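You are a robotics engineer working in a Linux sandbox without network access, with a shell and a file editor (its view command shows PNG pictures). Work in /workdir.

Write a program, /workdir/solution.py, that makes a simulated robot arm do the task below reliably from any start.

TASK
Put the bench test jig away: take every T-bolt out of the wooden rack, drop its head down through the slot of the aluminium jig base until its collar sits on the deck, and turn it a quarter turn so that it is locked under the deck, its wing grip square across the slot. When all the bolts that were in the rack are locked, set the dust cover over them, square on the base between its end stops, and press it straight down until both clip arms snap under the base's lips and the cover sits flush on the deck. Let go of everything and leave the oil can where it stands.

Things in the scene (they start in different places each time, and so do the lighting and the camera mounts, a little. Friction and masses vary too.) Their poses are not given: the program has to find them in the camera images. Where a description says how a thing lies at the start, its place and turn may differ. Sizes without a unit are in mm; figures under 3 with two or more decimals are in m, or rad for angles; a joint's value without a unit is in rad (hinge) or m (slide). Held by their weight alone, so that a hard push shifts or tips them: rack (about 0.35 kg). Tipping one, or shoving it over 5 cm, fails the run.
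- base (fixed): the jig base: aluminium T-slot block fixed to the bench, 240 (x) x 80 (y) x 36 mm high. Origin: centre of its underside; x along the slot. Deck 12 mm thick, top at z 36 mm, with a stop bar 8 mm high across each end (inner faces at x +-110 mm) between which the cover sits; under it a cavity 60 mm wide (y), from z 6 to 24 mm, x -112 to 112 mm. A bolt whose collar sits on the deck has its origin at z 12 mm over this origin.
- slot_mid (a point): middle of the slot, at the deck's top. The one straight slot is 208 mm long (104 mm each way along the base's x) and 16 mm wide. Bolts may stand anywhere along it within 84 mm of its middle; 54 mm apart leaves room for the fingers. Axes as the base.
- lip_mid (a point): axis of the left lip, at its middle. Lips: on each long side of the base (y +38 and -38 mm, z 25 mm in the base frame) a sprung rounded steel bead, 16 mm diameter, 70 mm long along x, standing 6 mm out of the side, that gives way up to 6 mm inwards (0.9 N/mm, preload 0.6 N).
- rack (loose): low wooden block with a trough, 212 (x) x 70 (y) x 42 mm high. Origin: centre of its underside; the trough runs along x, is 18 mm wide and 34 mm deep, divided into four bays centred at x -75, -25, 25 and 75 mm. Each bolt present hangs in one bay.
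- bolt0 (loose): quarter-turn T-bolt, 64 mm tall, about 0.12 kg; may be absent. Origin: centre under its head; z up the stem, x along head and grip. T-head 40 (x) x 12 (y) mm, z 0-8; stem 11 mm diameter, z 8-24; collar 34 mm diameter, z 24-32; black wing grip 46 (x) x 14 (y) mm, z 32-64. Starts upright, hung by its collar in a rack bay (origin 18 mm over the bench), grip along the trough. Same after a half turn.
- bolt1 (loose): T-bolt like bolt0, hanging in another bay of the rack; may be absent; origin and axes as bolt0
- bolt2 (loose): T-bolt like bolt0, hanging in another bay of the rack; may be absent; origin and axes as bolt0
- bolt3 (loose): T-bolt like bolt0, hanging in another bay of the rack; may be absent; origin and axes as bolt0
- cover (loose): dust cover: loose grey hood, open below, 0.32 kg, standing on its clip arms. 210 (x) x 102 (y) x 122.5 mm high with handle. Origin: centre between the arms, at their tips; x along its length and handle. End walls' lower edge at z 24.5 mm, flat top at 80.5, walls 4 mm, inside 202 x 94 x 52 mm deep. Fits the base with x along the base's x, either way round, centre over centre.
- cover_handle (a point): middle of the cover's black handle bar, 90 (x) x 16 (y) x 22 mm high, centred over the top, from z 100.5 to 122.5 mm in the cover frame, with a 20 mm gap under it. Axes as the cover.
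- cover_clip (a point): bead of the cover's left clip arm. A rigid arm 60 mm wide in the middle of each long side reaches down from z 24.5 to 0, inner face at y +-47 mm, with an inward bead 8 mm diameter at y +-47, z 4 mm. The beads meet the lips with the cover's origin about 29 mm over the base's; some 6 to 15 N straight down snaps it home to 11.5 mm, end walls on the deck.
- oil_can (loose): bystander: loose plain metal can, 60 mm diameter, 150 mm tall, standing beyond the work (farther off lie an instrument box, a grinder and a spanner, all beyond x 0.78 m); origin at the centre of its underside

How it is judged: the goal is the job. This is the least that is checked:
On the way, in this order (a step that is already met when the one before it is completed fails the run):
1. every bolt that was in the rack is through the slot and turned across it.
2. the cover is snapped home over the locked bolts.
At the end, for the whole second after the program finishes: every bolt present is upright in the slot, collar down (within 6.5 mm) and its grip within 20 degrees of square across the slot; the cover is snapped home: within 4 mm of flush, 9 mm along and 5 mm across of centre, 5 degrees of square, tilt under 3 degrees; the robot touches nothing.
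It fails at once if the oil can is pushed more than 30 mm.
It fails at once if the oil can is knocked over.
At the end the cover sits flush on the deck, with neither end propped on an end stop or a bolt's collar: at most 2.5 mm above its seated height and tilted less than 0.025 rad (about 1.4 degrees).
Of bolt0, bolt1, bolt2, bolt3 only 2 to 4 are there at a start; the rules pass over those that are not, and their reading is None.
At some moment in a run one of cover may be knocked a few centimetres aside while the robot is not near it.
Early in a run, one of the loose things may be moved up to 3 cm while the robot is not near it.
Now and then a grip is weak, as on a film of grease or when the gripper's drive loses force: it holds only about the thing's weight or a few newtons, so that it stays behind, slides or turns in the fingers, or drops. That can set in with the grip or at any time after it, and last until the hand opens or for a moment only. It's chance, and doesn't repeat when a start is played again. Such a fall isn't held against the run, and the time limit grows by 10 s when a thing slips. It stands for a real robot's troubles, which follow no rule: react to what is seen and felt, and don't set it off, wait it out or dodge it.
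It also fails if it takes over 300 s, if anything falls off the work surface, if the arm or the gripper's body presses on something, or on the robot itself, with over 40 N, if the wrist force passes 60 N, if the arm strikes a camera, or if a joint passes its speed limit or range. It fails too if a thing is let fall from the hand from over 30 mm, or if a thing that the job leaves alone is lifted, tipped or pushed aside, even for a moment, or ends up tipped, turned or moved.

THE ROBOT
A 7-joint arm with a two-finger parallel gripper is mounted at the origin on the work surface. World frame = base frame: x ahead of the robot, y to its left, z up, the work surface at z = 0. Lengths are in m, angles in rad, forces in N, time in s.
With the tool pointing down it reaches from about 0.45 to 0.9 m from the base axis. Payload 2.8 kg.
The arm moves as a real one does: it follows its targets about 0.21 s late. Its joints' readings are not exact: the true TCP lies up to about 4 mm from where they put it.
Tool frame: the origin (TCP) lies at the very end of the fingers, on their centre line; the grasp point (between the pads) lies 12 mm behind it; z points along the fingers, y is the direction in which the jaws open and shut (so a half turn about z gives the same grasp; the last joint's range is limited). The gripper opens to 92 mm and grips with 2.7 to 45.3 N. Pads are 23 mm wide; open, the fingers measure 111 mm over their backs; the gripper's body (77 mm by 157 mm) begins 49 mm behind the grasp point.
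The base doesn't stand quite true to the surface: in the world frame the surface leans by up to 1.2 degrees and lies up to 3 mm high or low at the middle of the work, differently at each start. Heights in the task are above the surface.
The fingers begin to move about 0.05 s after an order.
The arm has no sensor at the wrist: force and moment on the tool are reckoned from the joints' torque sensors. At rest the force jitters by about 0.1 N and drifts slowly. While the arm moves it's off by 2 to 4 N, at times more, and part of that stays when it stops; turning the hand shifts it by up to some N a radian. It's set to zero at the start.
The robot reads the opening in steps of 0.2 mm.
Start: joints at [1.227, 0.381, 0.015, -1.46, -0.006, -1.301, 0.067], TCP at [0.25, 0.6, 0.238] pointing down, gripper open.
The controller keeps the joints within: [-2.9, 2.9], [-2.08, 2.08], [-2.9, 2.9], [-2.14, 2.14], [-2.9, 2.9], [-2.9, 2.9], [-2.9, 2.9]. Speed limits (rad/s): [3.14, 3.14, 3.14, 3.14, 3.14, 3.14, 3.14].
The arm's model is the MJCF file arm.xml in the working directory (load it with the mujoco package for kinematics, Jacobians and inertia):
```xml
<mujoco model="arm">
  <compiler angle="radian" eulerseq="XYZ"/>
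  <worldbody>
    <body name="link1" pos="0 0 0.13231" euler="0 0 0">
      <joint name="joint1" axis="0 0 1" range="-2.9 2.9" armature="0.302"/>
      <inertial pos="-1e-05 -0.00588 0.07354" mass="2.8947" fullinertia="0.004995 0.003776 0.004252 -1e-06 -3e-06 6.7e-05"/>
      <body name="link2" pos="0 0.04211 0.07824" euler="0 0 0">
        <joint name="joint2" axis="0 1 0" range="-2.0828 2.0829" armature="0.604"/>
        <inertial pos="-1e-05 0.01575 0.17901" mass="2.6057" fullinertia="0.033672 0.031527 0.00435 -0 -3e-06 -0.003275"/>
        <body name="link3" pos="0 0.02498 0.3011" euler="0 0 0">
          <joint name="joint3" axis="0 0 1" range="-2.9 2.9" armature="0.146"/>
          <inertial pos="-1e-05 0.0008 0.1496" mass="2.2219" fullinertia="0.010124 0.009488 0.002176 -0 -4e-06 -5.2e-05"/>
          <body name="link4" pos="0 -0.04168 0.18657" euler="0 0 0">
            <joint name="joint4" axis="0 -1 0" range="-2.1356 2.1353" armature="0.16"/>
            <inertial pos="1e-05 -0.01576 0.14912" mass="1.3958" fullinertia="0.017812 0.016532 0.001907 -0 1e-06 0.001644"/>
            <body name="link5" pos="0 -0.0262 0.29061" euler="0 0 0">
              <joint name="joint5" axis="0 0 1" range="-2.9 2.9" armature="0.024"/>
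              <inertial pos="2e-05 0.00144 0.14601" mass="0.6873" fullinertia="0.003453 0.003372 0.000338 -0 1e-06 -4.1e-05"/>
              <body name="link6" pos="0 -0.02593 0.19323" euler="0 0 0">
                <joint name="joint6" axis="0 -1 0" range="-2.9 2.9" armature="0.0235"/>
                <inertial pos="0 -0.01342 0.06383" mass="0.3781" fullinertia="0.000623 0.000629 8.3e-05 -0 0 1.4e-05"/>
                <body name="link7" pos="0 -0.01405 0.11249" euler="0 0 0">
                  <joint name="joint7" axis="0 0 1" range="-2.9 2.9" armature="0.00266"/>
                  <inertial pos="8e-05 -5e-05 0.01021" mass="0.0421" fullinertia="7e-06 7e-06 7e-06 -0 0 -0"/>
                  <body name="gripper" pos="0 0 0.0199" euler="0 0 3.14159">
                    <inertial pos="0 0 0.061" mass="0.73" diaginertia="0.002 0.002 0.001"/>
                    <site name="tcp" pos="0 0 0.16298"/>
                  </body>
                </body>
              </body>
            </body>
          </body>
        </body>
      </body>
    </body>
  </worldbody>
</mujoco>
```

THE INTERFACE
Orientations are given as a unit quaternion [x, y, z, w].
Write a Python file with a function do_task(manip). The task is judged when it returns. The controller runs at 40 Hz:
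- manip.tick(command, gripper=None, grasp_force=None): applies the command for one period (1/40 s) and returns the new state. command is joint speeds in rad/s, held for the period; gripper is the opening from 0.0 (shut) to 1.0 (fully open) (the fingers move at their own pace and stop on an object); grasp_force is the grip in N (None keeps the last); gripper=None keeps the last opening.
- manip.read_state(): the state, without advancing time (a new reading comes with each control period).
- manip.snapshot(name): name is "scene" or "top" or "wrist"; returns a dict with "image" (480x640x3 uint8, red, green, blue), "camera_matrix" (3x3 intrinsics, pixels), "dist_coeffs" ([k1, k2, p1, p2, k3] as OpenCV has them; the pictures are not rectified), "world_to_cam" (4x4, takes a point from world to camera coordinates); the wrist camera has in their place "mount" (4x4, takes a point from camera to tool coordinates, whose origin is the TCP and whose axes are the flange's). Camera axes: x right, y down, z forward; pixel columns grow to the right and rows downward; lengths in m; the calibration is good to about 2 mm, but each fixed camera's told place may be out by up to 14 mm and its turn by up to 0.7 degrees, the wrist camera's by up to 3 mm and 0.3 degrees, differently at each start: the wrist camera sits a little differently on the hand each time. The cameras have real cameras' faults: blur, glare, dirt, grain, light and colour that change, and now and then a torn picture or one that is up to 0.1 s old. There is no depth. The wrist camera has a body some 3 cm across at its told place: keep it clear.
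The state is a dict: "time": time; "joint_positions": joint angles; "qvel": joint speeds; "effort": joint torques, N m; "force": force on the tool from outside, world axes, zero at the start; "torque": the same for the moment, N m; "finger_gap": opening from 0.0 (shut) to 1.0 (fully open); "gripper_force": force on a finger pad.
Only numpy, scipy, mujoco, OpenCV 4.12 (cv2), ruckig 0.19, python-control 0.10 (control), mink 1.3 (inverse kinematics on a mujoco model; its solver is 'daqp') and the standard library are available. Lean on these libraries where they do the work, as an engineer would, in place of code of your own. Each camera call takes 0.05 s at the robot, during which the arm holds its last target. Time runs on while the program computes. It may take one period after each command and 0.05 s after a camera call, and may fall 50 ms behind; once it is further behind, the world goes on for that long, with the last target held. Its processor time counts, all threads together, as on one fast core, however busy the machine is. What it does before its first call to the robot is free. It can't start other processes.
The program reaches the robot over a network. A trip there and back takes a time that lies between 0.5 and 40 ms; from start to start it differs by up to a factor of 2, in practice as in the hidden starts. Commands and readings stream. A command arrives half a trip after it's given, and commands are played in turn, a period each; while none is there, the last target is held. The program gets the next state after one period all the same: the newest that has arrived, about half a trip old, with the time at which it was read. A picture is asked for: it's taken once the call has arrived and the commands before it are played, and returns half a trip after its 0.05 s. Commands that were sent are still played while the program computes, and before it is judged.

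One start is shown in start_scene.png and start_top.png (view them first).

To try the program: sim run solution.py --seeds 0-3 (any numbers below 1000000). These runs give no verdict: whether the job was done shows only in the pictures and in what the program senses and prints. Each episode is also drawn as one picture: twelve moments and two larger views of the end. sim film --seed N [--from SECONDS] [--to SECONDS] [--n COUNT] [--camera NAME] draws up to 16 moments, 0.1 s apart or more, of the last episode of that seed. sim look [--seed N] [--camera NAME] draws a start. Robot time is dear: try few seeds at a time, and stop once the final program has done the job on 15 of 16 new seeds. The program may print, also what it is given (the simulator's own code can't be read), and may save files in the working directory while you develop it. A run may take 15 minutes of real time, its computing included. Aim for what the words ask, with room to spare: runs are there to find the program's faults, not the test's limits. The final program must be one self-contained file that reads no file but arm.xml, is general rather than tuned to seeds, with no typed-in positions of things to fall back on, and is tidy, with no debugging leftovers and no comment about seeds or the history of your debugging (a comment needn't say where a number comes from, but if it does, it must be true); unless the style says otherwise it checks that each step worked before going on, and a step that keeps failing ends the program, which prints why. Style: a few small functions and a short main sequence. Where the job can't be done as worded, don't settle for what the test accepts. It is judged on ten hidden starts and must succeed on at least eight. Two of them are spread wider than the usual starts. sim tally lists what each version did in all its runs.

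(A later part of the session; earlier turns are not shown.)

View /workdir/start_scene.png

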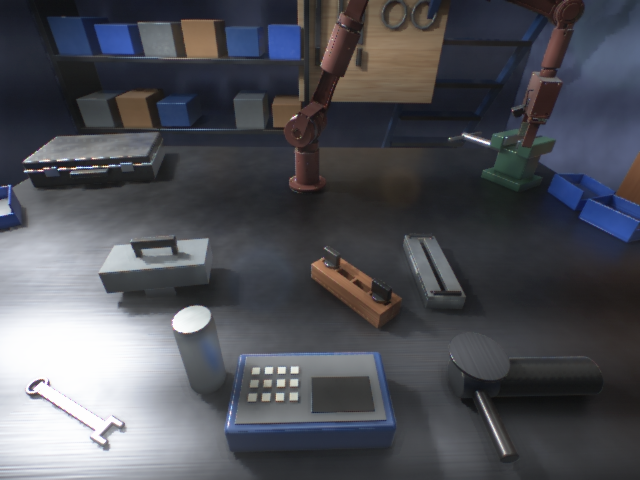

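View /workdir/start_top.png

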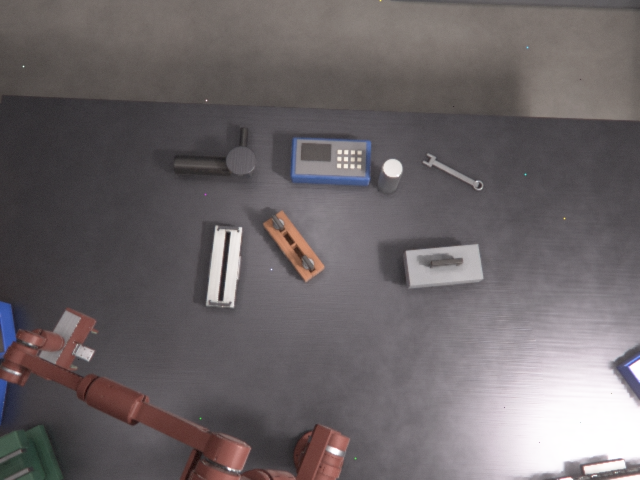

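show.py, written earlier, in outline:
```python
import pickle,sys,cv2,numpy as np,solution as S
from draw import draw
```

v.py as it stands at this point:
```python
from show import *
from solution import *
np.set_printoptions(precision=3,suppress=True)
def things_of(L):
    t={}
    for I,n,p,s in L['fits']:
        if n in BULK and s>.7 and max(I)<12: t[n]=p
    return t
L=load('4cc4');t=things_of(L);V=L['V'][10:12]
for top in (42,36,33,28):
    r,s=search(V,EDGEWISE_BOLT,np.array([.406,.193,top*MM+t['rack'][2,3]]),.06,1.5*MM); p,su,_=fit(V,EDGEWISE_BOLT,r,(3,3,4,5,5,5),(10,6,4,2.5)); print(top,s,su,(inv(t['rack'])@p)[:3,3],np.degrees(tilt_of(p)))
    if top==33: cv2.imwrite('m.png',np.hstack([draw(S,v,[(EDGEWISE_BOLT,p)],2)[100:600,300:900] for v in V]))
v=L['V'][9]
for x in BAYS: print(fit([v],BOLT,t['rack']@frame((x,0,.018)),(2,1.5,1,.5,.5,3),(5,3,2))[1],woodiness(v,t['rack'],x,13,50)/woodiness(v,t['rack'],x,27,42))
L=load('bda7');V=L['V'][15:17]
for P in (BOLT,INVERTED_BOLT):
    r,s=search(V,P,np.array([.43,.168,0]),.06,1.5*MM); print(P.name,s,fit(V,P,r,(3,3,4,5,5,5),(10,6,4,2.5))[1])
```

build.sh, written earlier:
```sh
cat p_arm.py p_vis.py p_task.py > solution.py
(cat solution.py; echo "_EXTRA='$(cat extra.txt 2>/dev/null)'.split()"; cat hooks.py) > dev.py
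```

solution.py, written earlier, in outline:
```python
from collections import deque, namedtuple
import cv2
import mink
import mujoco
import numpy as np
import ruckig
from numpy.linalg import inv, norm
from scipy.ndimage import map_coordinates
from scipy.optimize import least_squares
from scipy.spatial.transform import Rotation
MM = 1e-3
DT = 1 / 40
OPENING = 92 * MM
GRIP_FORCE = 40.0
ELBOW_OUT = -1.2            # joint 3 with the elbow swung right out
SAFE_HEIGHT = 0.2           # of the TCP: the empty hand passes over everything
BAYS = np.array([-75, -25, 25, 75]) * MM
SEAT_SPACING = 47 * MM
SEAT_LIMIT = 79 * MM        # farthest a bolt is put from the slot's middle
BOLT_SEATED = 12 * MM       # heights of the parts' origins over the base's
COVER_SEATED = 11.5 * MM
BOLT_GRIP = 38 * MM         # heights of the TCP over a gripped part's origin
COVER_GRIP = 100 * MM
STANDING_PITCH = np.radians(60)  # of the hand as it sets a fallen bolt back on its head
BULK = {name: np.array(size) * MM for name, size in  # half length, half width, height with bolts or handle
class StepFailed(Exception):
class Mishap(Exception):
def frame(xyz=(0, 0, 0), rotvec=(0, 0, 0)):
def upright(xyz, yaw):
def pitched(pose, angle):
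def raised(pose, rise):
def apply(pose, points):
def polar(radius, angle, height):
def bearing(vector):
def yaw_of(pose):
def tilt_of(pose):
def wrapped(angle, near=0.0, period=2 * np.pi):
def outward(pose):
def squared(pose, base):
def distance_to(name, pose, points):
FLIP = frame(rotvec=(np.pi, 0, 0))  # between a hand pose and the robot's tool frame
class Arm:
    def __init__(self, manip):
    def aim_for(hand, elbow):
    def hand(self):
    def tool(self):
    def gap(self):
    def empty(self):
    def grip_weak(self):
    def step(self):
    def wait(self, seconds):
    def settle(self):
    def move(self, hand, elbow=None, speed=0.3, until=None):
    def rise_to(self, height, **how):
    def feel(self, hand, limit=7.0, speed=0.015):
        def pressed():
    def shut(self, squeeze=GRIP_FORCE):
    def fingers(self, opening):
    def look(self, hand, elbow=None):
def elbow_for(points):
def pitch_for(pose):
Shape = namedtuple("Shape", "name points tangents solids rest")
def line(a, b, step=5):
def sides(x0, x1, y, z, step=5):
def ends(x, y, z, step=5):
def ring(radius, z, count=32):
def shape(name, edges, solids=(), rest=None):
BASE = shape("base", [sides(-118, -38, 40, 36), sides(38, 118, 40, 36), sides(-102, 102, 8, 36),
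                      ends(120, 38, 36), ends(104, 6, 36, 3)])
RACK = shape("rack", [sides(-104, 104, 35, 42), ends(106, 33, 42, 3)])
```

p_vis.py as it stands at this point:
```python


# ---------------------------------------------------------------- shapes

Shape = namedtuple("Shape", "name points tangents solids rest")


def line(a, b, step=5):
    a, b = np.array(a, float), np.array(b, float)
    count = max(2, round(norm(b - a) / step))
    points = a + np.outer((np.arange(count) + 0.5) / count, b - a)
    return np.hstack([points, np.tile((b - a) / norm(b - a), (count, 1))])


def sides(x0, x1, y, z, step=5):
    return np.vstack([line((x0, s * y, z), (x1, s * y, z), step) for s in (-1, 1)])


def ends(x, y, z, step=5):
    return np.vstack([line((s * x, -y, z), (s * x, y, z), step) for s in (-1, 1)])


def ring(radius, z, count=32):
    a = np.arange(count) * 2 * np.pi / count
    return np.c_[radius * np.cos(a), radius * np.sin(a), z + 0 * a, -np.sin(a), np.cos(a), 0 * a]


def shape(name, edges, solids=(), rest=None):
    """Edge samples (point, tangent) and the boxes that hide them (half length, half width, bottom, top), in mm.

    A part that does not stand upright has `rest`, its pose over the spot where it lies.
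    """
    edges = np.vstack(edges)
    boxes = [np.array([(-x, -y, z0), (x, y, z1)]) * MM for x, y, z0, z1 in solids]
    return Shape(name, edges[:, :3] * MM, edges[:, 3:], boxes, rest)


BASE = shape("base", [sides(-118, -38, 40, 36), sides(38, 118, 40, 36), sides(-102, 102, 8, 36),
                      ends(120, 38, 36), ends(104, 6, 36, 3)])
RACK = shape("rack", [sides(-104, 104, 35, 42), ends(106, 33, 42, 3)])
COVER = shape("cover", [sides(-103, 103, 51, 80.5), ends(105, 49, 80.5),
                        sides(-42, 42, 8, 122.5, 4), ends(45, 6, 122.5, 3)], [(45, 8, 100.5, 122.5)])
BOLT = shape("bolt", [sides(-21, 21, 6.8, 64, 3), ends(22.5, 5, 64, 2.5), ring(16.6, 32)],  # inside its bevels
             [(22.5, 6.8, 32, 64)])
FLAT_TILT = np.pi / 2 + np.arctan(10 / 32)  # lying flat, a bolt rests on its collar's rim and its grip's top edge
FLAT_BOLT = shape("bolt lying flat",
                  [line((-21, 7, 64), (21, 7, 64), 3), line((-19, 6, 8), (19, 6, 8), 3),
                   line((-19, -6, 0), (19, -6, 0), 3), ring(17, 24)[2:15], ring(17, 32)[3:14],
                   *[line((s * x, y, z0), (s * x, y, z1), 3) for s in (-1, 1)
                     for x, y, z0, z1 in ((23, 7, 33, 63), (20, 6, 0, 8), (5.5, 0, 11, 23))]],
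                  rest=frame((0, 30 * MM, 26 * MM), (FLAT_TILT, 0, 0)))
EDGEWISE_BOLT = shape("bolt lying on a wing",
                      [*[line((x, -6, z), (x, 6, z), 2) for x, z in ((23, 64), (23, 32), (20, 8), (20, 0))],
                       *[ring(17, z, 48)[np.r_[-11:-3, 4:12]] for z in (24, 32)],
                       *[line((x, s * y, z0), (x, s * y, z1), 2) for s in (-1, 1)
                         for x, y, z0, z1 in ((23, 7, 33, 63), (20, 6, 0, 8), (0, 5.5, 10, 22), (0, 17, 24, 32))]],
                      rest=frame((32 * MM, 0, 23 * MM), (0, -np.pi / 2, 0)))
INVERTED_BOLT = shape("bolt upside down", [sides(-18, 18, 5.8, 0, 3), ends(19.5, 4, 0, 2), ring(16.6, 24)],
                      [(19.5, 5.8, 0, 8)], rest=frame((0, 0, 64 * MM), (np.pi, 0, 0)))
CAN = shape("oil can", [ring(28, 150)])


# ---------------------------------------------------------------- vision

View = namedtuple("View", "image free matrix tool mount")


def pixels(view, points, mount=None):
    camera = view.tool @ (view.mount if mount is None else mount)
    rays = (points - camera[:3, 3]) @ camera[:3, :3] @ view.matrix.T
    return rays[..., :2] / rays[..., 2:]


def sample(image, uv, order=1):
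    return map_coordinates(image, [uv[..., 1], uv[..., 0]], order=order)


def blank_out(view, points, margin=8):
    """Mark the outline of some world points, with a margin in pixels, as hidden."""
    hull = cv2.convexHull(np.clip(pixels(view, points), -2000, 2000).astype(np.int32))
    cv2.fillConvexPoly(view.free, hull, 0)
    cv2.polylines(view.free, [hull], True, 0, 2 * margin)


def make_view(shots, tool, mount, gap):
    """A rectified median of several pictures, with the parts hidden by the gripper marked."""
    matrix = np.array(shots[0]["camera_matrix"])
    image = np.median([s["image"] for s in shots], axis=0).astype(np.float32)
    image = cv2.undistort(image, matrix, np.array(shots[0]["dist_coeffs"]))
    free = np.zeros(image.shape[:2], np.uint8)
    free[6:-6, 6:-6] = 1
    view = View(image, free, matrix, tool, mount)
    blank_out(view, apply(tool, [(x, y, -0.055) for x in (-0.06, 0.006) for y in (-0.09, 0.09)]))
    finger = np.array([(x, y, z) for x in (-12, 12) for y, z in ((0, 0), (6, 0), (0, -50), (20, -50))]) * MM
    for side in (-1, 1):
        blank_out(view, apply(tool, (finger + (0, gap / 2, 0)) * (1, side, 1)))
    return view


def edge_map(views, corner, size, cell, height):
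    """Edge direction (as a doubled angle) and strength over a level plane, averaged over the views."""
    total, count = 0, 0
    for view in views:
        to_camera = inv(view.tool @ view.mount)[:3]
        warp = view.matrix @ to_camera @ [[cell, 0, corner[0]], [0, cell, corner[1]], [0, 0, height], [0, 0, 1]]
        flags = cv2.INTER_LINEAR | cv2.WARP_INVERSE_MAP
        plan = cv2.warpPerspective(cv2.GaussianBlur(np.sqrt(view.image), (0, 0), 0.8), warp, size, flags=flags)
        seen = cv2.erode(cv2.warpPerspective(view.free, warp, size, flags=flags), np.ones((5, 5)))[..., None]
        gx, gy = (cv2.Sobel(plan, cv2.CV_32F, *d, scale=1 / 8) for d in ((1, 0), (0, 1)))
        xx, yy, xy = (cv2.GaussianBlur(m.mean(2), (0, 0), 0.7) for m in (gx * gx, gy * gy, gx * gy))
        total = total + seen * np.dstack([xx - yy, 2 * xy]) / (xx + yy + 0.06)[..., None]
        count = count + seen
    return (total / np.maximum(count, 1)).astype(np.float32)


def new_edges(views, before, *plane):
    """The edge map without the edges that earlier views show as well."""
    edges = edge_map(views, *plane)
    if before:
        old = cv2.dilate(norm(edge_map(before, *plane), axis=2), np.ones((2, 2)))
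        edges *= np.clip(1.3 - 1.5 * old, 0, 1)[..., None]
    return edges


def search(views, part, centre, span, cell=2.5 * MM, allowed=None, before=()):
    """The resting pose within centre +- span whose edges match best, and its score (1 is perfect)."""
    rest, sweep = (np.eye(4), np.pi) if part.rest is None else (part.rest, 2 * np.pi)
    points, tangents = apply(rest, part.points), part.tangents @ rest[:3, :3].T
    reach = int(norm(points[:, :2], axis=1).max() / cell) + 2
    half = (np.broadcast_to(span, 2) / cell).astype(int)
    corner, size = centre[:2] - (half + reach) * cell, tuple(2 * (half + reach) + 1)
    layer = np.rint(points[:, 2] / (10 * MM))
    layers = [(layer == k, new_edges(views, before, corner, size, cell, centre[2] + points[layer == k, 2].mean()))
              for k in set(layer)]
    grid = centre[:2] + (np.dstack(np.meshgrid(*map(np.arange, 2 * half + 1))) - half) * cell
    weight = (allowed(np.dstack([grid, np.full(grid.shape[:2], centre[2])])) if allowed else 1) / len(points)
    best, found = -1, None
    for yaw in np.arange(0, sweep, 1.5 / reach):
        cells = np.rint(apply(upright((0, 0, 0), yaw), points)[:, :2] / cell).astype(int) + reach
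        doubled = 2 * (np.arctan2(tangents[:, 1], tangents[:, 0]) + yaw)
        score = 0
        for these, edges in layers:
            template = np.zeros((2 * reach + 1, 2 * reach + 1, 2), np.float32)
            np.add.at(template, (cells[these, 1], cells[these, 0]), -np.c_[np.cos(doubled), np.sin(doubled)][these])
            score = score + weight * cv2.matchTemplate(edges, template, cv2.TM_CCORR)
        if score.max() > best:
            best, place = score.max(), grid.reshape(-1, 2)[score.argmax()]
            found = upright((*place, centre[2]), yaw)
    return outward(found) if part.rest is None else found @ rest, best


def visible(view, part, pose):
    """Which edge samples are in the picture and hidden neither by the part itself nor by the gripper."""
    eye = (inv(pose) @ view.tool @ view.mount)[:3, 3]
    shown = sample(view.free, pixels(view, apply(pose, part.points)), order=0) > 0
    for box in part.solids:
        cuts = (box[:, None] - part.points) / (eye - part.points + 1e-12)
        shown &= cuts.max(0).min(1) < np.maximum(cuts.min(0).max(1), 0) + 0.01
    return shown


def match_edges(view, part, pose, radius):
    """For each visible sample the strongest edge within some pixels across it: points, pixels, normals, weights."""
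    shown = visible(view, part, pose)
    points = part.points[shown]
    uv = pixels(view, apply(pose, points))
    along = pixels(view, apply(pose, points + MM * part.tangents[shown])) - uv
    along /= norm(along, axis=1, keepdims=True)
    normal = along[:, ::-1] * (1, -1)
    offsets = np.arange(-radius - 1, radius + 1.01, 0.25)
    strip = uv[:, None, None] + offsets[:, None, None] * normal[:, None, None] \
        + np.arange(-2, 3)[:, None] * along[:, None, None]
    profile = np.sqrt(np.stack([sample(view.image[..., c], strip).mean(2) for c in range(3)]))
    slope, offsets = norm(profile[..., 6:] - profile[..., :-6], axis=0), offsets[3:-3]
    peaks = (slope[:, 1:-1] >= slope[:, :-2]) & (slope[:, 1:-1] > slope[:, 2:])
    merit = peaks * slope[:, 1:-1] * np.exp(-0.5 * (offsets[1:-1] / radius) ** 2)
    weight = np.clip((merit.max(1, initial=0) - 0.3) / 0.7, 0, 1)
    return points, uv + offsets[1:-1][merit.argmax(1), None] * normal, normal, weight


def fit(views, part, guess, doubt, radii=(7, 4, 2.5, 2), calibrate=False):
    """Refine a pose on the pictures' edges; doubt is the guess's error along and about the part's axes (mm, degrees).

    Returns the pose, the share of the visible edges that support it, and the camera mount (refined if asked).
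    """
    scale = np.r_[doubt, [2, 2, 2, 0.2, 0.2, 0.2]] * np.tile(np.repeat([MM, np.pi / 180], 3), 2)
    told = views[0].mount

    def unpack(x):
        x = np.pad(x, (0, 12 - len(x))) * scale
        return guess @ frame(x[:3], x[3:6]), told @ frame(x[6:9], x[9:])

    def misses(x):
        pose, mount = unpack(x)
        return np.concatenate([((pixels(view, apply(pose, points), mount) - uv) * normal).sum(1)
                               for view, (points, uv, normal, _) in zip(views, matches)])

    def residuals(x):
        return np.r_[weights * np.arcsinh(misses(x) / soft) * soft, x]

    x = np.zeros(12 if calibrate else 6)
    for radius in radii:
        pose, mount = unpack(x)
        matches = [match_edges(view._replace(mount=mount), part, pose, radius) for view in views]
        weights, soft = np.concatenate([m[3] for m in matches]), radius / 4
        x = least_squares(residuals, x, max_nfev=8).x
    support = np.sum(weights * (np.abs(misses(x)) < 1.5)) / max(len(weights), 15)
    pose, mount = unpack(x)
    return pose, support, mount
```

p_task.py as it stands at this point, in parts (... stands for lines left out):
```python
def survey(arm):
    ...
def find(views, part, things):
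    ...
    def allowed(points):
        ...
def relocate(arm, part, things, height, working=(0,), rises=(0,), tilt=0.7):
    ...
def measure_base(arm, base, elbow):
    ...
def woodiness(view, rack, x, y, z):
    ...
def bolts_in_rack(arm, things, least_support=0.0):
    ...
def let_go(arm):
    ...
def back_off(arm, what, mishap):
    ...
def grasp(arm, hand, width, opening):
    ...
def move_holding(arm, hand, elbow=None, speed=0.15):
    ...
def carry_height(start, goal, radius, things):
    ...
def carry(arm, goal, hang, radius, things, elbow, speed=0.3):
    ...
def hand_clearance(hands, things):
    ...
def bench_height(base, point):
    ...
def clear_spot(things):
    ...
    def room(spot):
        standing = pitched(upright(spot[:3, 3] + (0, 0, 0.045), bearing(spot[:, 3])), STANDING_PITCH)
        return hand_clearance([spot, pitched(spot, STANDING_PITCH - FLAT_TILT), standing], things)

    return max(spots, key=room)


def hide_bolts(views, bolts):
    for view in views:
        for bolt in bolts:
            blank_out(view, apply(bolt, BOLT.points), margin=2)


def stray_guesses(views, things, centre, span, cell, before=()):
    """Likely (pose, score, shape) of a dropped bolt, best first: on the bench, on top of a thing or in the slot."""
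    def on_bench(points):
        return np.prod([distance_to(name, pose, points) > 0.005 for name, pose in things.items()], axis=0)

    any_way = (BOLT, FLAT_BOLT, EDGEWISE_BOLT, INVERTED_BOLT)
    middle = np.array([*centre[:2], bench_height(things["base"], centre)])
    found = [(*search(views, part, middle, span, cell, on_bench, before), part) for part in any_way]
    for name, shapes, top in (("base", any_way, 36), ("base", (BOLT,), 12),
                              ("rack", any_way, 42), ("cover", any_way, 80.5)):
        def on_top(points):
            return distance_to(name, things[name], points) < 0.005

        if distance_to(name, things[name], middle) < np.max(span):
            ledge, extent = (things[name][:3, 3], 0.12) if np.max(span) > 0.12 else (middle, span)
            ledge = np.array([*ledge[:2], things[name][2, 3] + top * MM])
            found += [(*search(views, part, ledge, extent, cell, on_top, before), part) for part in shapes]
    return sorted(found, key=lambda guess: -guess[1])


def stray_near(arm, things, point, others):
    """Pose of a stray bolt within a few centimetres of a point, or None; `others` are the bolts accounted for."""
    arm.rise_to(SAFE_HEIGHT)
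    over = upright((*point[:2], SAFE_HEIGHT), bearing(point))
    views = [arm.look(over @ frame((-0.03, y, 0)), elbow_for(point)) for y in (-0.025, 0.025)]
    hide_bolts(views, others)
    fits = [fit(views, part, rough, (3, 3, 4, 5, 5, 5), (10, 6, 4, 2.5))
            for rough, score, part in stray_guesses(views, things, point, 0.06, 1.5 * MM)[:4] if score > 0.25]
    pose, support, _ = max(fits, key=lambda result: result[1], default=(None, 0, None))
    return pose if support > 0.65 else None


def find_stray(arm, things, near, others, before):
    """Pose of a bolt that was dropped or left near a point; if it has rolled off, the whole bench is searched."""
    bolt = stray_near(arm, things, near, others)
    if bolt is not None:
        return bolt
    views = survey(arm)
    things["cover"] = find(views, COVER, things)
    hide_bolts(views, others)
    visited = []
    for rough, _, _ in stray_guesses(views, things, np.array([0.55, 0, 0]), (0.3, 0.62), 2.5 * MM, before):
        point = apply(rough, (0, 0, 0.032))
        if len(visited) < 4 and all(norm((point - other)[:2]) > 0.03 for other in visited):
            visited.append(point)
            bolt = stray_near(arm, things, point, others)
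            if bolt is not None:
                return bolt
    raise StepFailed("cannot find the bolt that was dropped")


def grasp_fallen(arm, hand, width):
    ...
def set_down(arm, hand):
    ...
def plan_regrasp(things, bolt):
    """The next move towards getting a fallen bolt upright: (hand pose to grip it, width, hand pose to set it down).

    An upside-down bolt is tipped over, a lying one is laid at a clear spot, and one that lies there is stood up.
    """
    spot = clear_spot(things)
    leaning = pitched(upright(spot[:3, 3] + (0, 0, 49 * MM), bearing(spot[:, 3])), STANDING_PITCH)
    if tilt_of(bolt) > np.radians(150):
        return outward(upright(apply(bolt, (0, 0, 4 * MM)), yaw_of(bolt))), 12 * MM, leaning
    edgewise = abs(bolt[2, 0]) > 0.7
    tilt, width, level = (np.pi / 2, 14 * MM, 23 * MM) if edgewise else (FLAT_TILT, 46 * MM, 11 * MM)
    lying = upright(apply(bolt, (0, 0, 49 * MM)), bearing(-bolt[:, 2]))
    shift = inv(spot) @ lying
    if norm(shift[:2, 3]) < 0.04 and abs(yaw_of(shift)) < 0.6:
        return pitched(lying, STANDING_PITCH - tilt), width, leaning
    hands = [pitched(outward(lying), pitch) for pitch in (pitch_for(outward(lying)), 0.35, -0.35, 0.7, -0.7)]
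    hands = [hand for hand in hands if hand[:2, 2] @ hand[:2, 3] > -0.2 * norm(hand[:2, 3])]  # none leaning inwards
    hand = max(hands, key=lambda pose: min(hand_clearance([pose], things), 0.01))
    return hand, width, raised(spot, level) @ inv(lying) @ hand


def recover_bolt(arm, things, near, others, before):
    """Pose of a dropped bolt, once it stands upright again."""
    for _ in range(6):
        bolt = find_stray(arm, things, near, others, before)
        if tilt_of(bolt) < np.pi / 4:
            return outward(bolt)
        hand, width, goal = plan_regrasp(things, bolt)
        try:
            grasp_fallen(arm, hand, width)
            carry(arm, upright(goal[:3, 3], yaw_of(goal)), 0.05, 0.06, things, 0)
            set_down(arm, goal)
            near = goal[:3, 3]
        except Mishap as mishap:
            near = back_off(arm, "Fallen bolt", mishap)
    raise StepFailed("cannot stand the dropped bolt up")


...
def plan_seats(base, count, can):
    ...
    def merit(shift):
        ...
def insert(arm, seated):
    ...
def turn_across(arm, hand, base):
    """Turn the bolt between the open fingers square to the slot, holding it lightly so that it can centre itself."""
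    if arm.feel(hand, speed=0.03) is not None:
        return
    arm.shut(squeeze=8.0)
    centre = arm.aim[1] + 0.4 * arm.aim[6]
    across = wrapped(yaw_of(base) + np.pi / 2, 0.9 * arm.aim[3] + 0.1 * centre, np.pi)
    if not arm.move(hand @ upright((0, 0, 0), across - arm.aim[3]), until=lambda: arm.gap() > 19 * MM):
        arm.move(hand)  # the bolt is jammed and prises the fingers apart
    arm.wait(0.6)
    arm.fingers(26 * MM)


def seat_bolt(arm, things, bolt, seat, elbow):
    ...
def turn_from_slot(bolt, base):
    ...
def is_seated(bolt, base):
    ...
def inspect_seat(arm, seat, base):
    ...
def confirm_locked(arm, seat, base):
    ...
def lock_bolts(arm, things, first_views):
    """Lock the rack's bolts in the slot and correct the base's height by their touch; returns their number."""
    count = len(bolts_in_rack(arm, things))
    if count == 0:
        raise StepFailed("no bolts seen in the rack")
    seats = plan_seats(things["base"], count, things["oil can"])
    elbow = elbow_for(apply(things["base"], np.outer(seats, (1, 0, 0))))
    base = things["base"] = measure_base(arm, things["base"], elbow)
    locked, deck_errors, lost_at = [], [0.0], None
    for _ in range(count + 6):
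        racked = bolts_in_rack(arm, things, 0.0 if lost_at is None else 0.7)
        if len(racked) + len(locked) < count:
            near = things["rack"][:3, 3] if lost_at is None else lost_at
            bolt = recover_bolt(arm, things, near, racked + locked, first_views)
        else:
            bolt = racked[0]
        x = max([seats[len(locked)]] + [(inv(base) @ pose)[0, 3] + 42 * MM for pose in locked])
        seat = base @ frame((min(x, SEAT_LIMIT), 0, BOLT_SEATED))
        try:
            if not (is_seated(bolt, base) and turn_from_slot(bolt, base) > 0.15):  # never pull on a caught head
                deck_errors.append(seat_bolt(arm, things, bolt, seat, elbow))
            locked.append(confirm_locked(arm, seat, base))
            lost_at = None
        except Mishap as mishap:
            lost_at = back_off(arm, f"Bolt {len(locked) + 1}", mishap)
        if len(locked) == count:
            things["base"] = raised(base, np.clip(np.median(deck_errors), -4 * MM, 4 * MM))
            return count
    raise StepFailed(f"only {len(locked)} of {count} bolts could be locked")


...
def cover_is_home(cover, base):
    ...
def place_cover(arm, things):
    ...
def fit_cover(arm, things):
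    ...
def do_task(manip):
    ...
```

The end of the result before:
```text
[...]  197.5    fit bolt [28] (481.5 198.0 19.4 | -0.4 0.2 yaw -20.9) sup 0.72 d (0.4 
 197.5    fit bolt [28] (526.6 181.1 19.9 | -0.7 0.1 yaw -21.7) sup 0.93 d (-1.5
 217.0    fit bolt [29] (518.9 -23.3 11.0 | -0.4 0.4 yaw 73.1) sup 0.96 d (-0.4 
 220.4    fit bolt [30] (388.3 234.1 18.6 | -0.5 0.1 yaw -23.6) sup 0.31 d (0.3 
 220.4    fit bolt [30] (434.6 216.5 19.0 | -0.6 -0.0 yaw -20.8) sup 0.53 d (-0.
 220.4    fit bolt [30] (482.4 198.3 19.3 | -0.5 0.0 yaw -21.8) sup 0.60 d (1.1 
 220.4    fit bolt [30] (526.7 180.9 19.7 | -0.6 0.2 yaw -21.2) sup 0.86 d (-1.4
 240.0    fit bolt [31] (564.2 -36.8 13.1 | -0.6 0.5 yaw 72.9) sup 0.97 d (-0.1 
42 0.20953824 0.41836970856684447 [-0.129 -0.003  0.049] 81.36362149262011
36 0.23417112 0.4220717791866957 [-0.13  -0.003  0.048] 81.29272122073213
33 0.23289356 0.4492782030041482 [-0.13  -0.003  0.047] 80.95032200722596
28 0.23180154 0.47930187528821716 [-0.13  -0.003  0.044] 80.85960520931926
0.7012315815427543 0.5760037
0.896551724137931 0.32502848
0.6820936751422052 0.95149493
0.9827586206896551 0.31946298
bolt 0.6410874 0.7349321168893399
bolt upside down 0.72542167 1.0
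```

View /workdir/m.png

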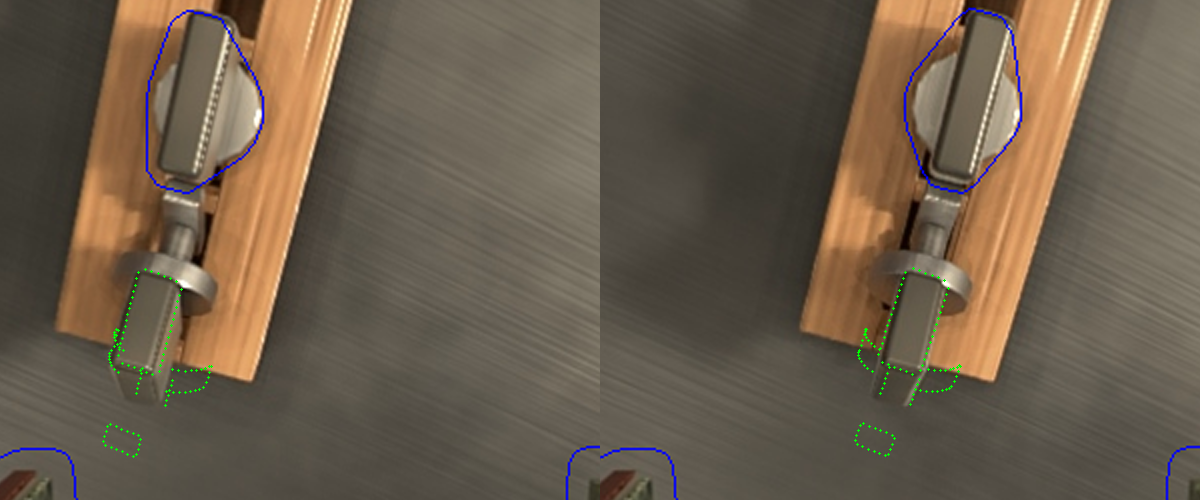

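```bash
cd /workdir; python - <<'E'
def sub(s,a,b):
    assert a in s,a
    return s.replace(a,b)
def between(s,a,b,new):
    i=s.index(a); j=s.index(b,i); return s[:i]+new+s[j:]
s=open('p_vis.py').read()
s=sub(s,'''BASE = shape(''','''def leaning_bolt(degrees):
    """A bolt with its head sunk in the trough or the slot and its collar's rim on their edges."""
    lean = np.radians(degrees)
    wing = [line((23, s * 7, 33), (23, s * 7, 63), 3) for s in (-1, 1)] + [line((23, -6, 32), (23, 6, 32), 3)]
    collar = [ring(17, 32)[np.r_[-9:-2, 3:10]], ring(17, 24)[np.r_[-7:8]]]
    rest = frame((0, 0, 14 * MM * np.sin(lean)), (0, -lean, 0)) @ frame((0, 0, -24 * MM))
    return shape(f"bolt leaning {degrees} degrees", [sides(-21, 21, 7, 64, 3), ends(23, 5, 64, 3), *wing, *collar],
                 rest=rest)


BASE = shape(''')
s=sub(s,"CAN = shape","LEANING_BOLTS = tuple(leaning_bolt(degrees) for degrees in (25, 45, 65))\nCAN = shape")
open('p_vis.py','w').write(s)
s=open('p_task.py').read()
s=sub(s,'''    for name, shapes, top in (("base", any_way, 36), ("base", (BOLT,), 12),
                              ("rack", any_way, 42), ("cover", any_way, 80.5)):''','''    ledges = [("base", any_way + LEANING_BOLTS, 36), ("base", (BOLT,), 12), ("cover", any_way, 80.5),
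              ("rack", any_way + LEANING_BOLTS, 42), ("rack", (BOLT,), 18)]
    for name, shapes, top in ledges:''')
s=sub(s,"on the bench, on top of a thing or in the slot.","on the bench, on a thing, or hanging in one.")
s=between(s,"    fits = [fit(views, part, rough, (3, 3, 4","def find_stray",'''    best, stray = 0.67, None
    for rough, _, part in stray_guesses(views, things, point, 0.06, 1.5 * MM)[:6]:
        pose, support, _ = fit(views, part, rough, (3, 3, 4, 5, 8, 5), (10, 6, 4, 2.5))
        support -= 0.12 * (part is INVERTED_BOLT)  # an upright bolt looks much like one upside down
        if support > best:
            best, stray = support, pose
    return stray


''')
s=sub(s,'''    hide_bolts(views, others)
    visited''','''    hide_known(views, things["cover"], others)
    visited''')
s=sub(s,"    hide_bolts(views, others)\n",'    hide_known(views, things["cover"], others)\n')
s=sub(s,'''def hide_bolts(views, bolts):
    for view in views:
        for bolt in bolts:
            blank_out(view, apply(bolt, BOLT.points), margin=2)
''','''def hide_known(views, cover, bolts):
    """Blank out what could pass for a stray bolt: the cover's handle and the bolts that are accounted for."""
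    handle = apply(cover, COVER.points[COVER.points[:, 2] > COVER_GRIP])
    for view in views:
        for points in [handle] + [apply(bolt, BOLT.points) for bolt in bolts]:
            blank_out(view, points, margin=3)
''')
s=sub(s,"edgewise = abs(bolt[2, 0]) > 0.7","edgewise = abs(bolt[2, 0]) > abs(bolt[2, 1])")
s=sub(s,"if tilt_of(bolt) < np.pi / 4:","if tilt_of(bolt) < np.radians(18):")
s=sub(s,"0.0 if lost_at is None else 0.7","0.0 if lost_at is None else 0.55")
s=sub(s,"    arm.shut(squeeze=8.0)\n",'''    arm.shut(squeeze=8.0)
    if arm.empty():
        raise Mishap("it is not in its seat")
''')
open('p_task.py','w').write(s)
E
sh build.sh; cat > v.py <<'E'
from show import *
from solution import *
import time
np.set_printoptions(precision=3,suppress=True)
def things_of(L):
    t={}
    for I,n,p,s in L['fits']:
        if n in BULK and s>.7 and max(I)<12: t[n]=p
    return t
class A:
    def __init__(s,V): s.V=list(V)
    def rise_to(s,*a): pass
    def look(s,*a): return s.V.pop(0)
ims=[]
f0=S.fit
def f(*a):
    r=f0(*a); rec.append((round(float(r[1]),2),a[1].name,a[1],r[0])); return r
S.fit=f
for n,i in [('4cc4',10),('4cc4',19),('bda7',15),('bda7',10),('937b',19),('937b',17),('937b',10),('c9c2',13),('c9c2',18),('c9c2',20),('c9c2',22),('8855',12),('2cd4',17)]:
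    L=load(n);t=things_of(L);V=L['V'][i:i+2]; pt=apply((V[0].tool+V[1].tool)/2,(.03,0,0)); rec=[];t0=time.time()
    p=stray_near(A(V),t,pt,[]); rec.sort(key=lambda r:-r[0]); print(n,i,'%.1fs'%(time.time()-t0),None if p is None else np.degrees(tilt_of(p)).round(),[r[:2] for r in rec[:3]])
    if n=='4cc4' and i==10:
        rack=t['rack']; o=[rack@frame((x,0,.018)) for x in (-.025,.075)]; rec=[]; p=stray_near(A(V),t,pt,o); rec.sort(key=lambda r:-r[0]); print(np.degrees(tilt_of(p)),[r[:2] for r in rec[:3]])
        cv2.imwrite('m.png',np.hstack([draw(S,v,[rec[0][2:]],2)[100:600,300:900] for v in V]))
E
python v.py
```

View /workdir/m.png

```text
4cc4 10 7.8s None [(0.58, 'bolt'), (0.52, 'bolt lying flat'), (0.51, 'bolt leaning 45 degrees')]
Traceback (most recent call last):
  File "/workdir/v.py", line 23, in <module>
    rack=t['rack']; o=[rack@frame((x,0,.018)) for x in (-.025,.075)]; rec=[]; p=stray_near(A(V),t,pt,o); rec.sort(key=lambda r:-r[0]); print(np.degrees(tilt_of(p)),[r[:2] for r in rec[:3]])
                                                                                                                                                        ~~~~~~~^^^
  File "/workdir/solution.py", line 85, in tilt_of
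    return np.arccos(np.clip(pose[2, 2], -1, 1))
                             ~~~~^^^^^^
TypeError: 'NoneType' object is not subscriptable
```

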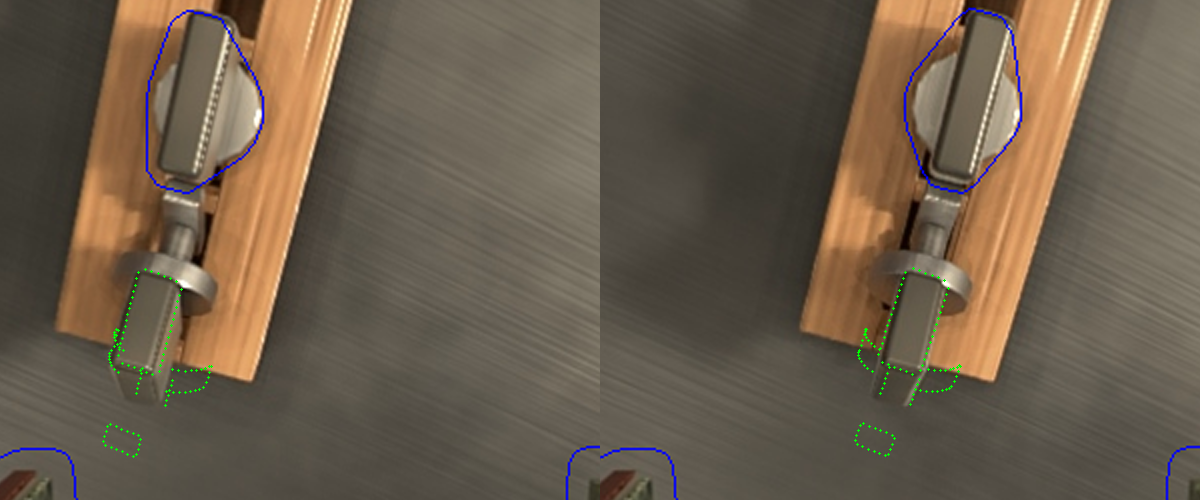

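```bash
cd /workdir; cp v.py v_stray.py; sed -i '/^ims=\[\]/,$d' v.py; cat >> v.py <<'E'
L=load('4cc4');t=things_of(L);V=L['V'][10:12];rack=t['rack']
R=[]
for P in (LEANING_BOLTS[2],EDGEWISE_BOLT):
 for lean in (50,65,80):
  for x in np.arange(-.095,-.06,.006):
    for z in (.052,.06,.068,.076):
        g=rack@frame((x,0,z),(0,-np.radians(lean),0))@frame((0,0,-.028))
        p,su,_=fit(V,P,g,(3,2,4,3,8,3),(8,4,2.5)); R.append((su,P,p))
R.sort(key=lambda r:-r[0])
for su,P,p in R[:6]: print(su,P.name,apply(inv(rack)@p,(0,0,.028)),np.degrees(tilt_of(p)))
cv2.imwrite('m.png',np.hstack([draw(S,v,[R[0][1:]],2)[100:600,300:900] for v in V]))
E
python v.py
```

View /workdir/m.png

```text
0.8333066436794673 bolt leaning 65 degrees [-0.078 -0.001  0.051] 62.02939385424004
0.8295163704872658 bolt leaning 65 degrees [-0.078 -0.001  0.053] 62.87640785459806
0.8292705528056024 bolt lying on a wing [-0.078 -0.001  0.054] 60.54136909418026
0.815455799046278 bolt leaning 65 degrees [-0.078 -0.001  0.051] 61.66952540038197
0.8043468277271603 bolt leaning 65 degrees [-0.078 -0.001  0.05 ] 62.031640506170014
0.8038223582114641 bolt lying on a wing [-0.077 -0.001  0.054] 62.36901396441004
```

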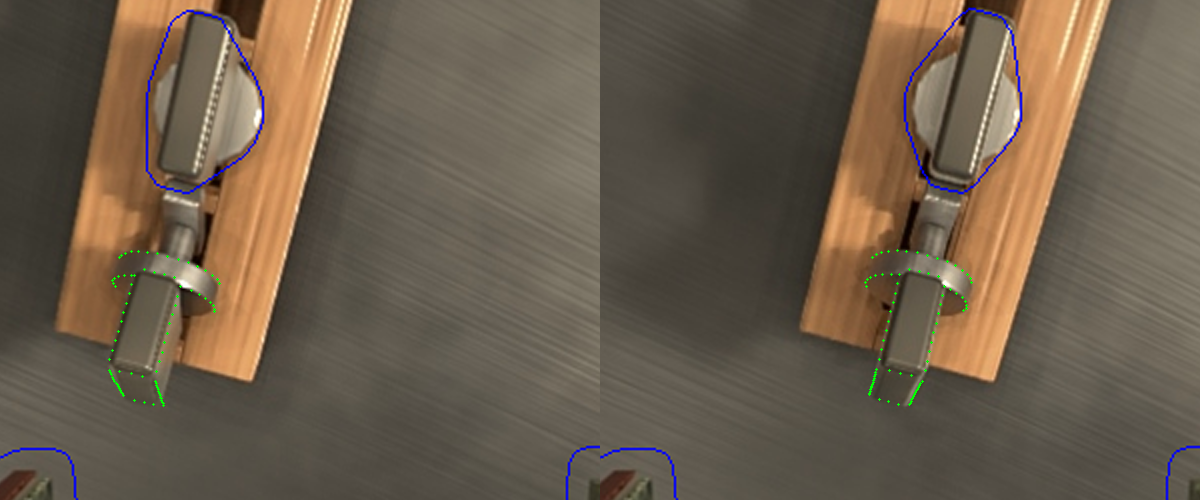

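```bash
cd /workdir; python - <<'E'
def sub(s,a,b):
    assert a in s,a
    return s.replace(a,b)
def between(s,a,b,new):
    i=s.index(a); j=s.index(b,i); return s[:i]+new+s[j:]
s=open('p_vis.py').read()
s=sub(s,"14 * MM * np.sin(lean)","10 * MM * np.sin(lean)")
s=sub(s,"allowed=None, before=()):","allowed=None, before=(), yaws=None):")
s=sub(s,"    for yaw in np.arange(0, sweep, 1.5 / reach):","    for yaw in yaws or np.arange(0, sweep, 1.5 / reach):")
open('p_vis.py','w').write(s)
s=open('p_task.py').read()
s=between(s,"    ledges = [","    return sorted(found",'''    ledges = [("base", any_way, 36, False), ("base", LEANING_BOLTS, 36, True), ("base", (BOLT,), 12, False),
              ("rack", any_way, 42, False), ("rack", LEANING_BOLTS, 42, True), ("rack", (BOLT,), 18, True),
              ("cover", any_way, 80.5, False)]
    for name, shapes, top, in_groove in ledges:
        pose = things[name]

        def on_ledge(points):
            centred = np.abs(apply(inv(pose), points)[..., 1]) < 4 * MM
            return (distance_to(name, pose, points) < 0.005) & (centred | (not in_groove))

        if distance_to(name, pose, middle) < np.max(span):
            place, extent = (pose[:3, 3], 0.12) if np.max(span) > 0.12 else (middle, span)
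            place = np.array([*place[:2], pose[2, 3] + top * MM])
            for yaws in ([yaw_of(pose)], [yaw_of(pose) + np.pi]) if in_groove else (None,):
                found += [(*search(views, part, place, extent, cell, on_ledge, before, yaws), part) for part in shapes]
''')
s=sub(s,"0.06, 1.5 * MM)[:6]:","0.06, 1.5 * MM):")
open('p_task.py','w').write(s)
E
sh build.sh; python v_stray.py
```

```text
4cc4 10 5.1s 62.0 [(0.79, 'bolt leaning 65 degrees'), (0.62, 'bolt leaning 25 degrees'), (0.6, 'bolt leaning 45 degrees')]
62.01357884064351 [(0.79, 'bolt leaning 65 degrees'), (0.59, 'bolt'), (0.59, 'bolt')]
4cc4 19 4.1s None [(0.63, 'bolt'), (0.45, 'bolt upside down'), (0.39, 'bolt')]
bda7 15 2.0s 179.0 [(1.0, 'bolt upside down'), (0.7, 'bolt'), (0.29, 'bolt lying flat')]
bda7 10 4.9s None [(0.55, 'bolt'), (0.47, 'bolt lying on a wing'), (0.43, 'bolt lying flat')]
937b 19 2.0s 3.0 [(0.86, 'bolt'), (0.82, 'bolt upside down'), (0.44, 'bolt lying flat')]
937b 17 2.0s 110.0 [(0.74, 'bolt lying flat'), (0.56, 'bolt lying on a wing'), (0.47, 'bolt upside down')]
937b 10 2.0s None [(0.31, 'bolt upside down'), (0.26, 'bolt'), (0.24, 'bolt lying flat')]
c9c2 13 4.8s None [(0.51, 'bolt leaning 45 degrees'), (0.48, 'bolt'), (0.47, 'bolt leaning 65 degrees')]
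c9c2 18 2.2s 110.0 [(0.73, 'bolt lying flat'), (0.52, 'bolt lying on a wing'), (0.48, 'bolt upside down')]
c9c2 20 2.1s 111.0 [(0.71, 'bolt lying flat'), (0.52, 'bolt lying on a wing'), (0.46, 'bolt')]
c9c2 22 2.1s 0.0 [(0.84, 'bolt'), (0.68, 'bolt upside down'), (0.3, 'bolt lying on a wing')]
8855 12 2.3s 89.0 [(0.87, 'bolt lying on a wing'), (0.52, 'bolt upside down'), (0.4, 'bolt lying flat')]
2cd4 17 2.2s 108.0 [(0.8, 'bolt lying flat'), (0.6, 'bolt'), (0.58, 'bolt lying on a wing')]
```

```bash
cd /workdir; python - <<'E'
s=open('p_task.py').read()
a="        support -= 0.12 * (part is INVERTED_BOLT)  # an upright bolt looks much like one upside down\n"
assert a in s
s=s.replace(a,a+"        support += 0.07 * (part is FLAT_BOLT)      # a flat black grip shows faint edges on the dark bench\n")
open('p_task.py','w').write(s)
E
sh build.sh; awk 'length>120{print FILENAME": "FNR}' solution.py; python -m pyflakes solution.py
cat > dry4.py <<'E'
exec(open('dry.py').read().split('for b in')[0])
things=dict(base=upright((.5,-.2,0),0),rack=upright((.5,.2,0),0),cover=upright((.6,0,0),0))
for P in (INVERTED_BOLT,*LEANING_BOLTS):
  for yaw in (0,2,3.3):
    m=Fake();a=Arm(m); S.Arm.shut=lambda s:w; b=upright((.45,.08,0),yaw)@P.rest; a.move(upright((.45,.08,.2),0),-.4)
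    h,w,g=plan_regrasp(things,b); grasp_fallen(a,h,w); carry(a,upright(g[:3,3],yaw_of(g)),.05,.06,things,0); set_down(a,g)
    r=g@inv(h)@b; print(P.name,yaw,round(m.E,1),np.abs(m.Q).max(0),'tilt',np.degrees(tilt_of(r)).round(),'lowest',apply(r,[(x,y,z) for x in (-.02,.02) for y in (-.006,.006) for z in (0,.064)])[:,2].min().round(3))
E
python dry4.py
mk(){ (cat dev.py; echo "_DROP=dict(bolt=$2)"; cat dropper.py) > $1; }; mk exp2.py "[(.002,.0)]"; sim run exp2.py --seeds 16-17
```

```text
bolt upside down 0 1.1 [1.23 1.08 0.4  2.06 0.18 2.13 0.24] tilt 120.0 lowest 0.002
bolt upside down 2 1.9 [1.23 1.08 0.4  2.06 0.18 2.13 1.38] tilt 120.0 lowest 0.002
bolt upside down 3.3 1.0 [1.23 1.08 0.4  2.06 0.18 2.13 0.24] tilt 120.0 lowest 0.002
bolt leaning 25 degrees 0 0.8 [1.23 0.45 0.4  2.1  0.22 1.3  1.64] tilt 25.0 lowest -0.03
bolt leaning 25 degrees 2 3.1 [1.23 0.49 0.4  2.12 0.46 1.3  2.  ] tilt 25.0 lowest -0.03
bolt leaning 25 degrees 3.3 1.9 [1.23 0.45 0.4  2.05 0.23 1.3  1.5 ] tilt 25.0 lowest -0.03
bolt leaning 45 degrees 0 0.8 [1.23 0.45 0.4  2.11 0.22 1.3  1.64] tilt 45.0 lowest -0.026
bolt leaning 45 degrees 2 3.1 [1.23 0.49 0.4  2.12 0.46 1.3  2.  ] tilt 45.0 lowest -0.026
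bolt leaning 45 degrees 3.3 1.9 [1.23 0.45 0.4  2.03 0.24 1.3  1.5 ] tilt 45.0 lowest -0.026
bolt leaning 65 degrees 0 0.9 [1.23 0.45 0.4  2.12 0.23 1.3  1.64] tilt 65.0 lowest -0.016
bolt leaning 65 degrees 2 3.2 [1.23 0.49 0.4  2.12 0.46 1.3  2.  ] tilt 65.0 lowest -0.016
bolt leaning 65 degrees 3.3 1.9 [1.23 0.45 0.4  2.02 0.25 1.3  1.5 ] tilt 65.0 lowest -0.016
seed 16: ran (106.87 s, 7.51 s of it while the program computed)
  peaks (forces smoothed over 0.04 s; joint_speed as a share of its limit): {'wrist_N': 22.82, 'joint_speed': 0.54}
  printed:
    Bolt 1: it slipped out of the fingers; looking again.
    Done: 2 bolts are locked and the cover is home.
    log data/rceb0.pkl
seed 17: ran (192.24 s, 15.47 s of it while the program computed)
  peaks (forces smoothed over 0.04 s; joint_speed as a share of its limit): {'wrist_N': 26.25, 'joint_speed': 0.68}
  printed:
    Bolt 1: it slipped out of the fingers; looking again.
    Bolt 3: the grip weakened, so it was put back; looking again.
    Done: 3 bolts are locked and the cover is home.
    log data/rc917.pkl
seed 16 drawn, picture: /workdir/pics/film_34_16.png
seed 17 drawn, picture: /workdir/pics/film_34_17.png
2 run
```

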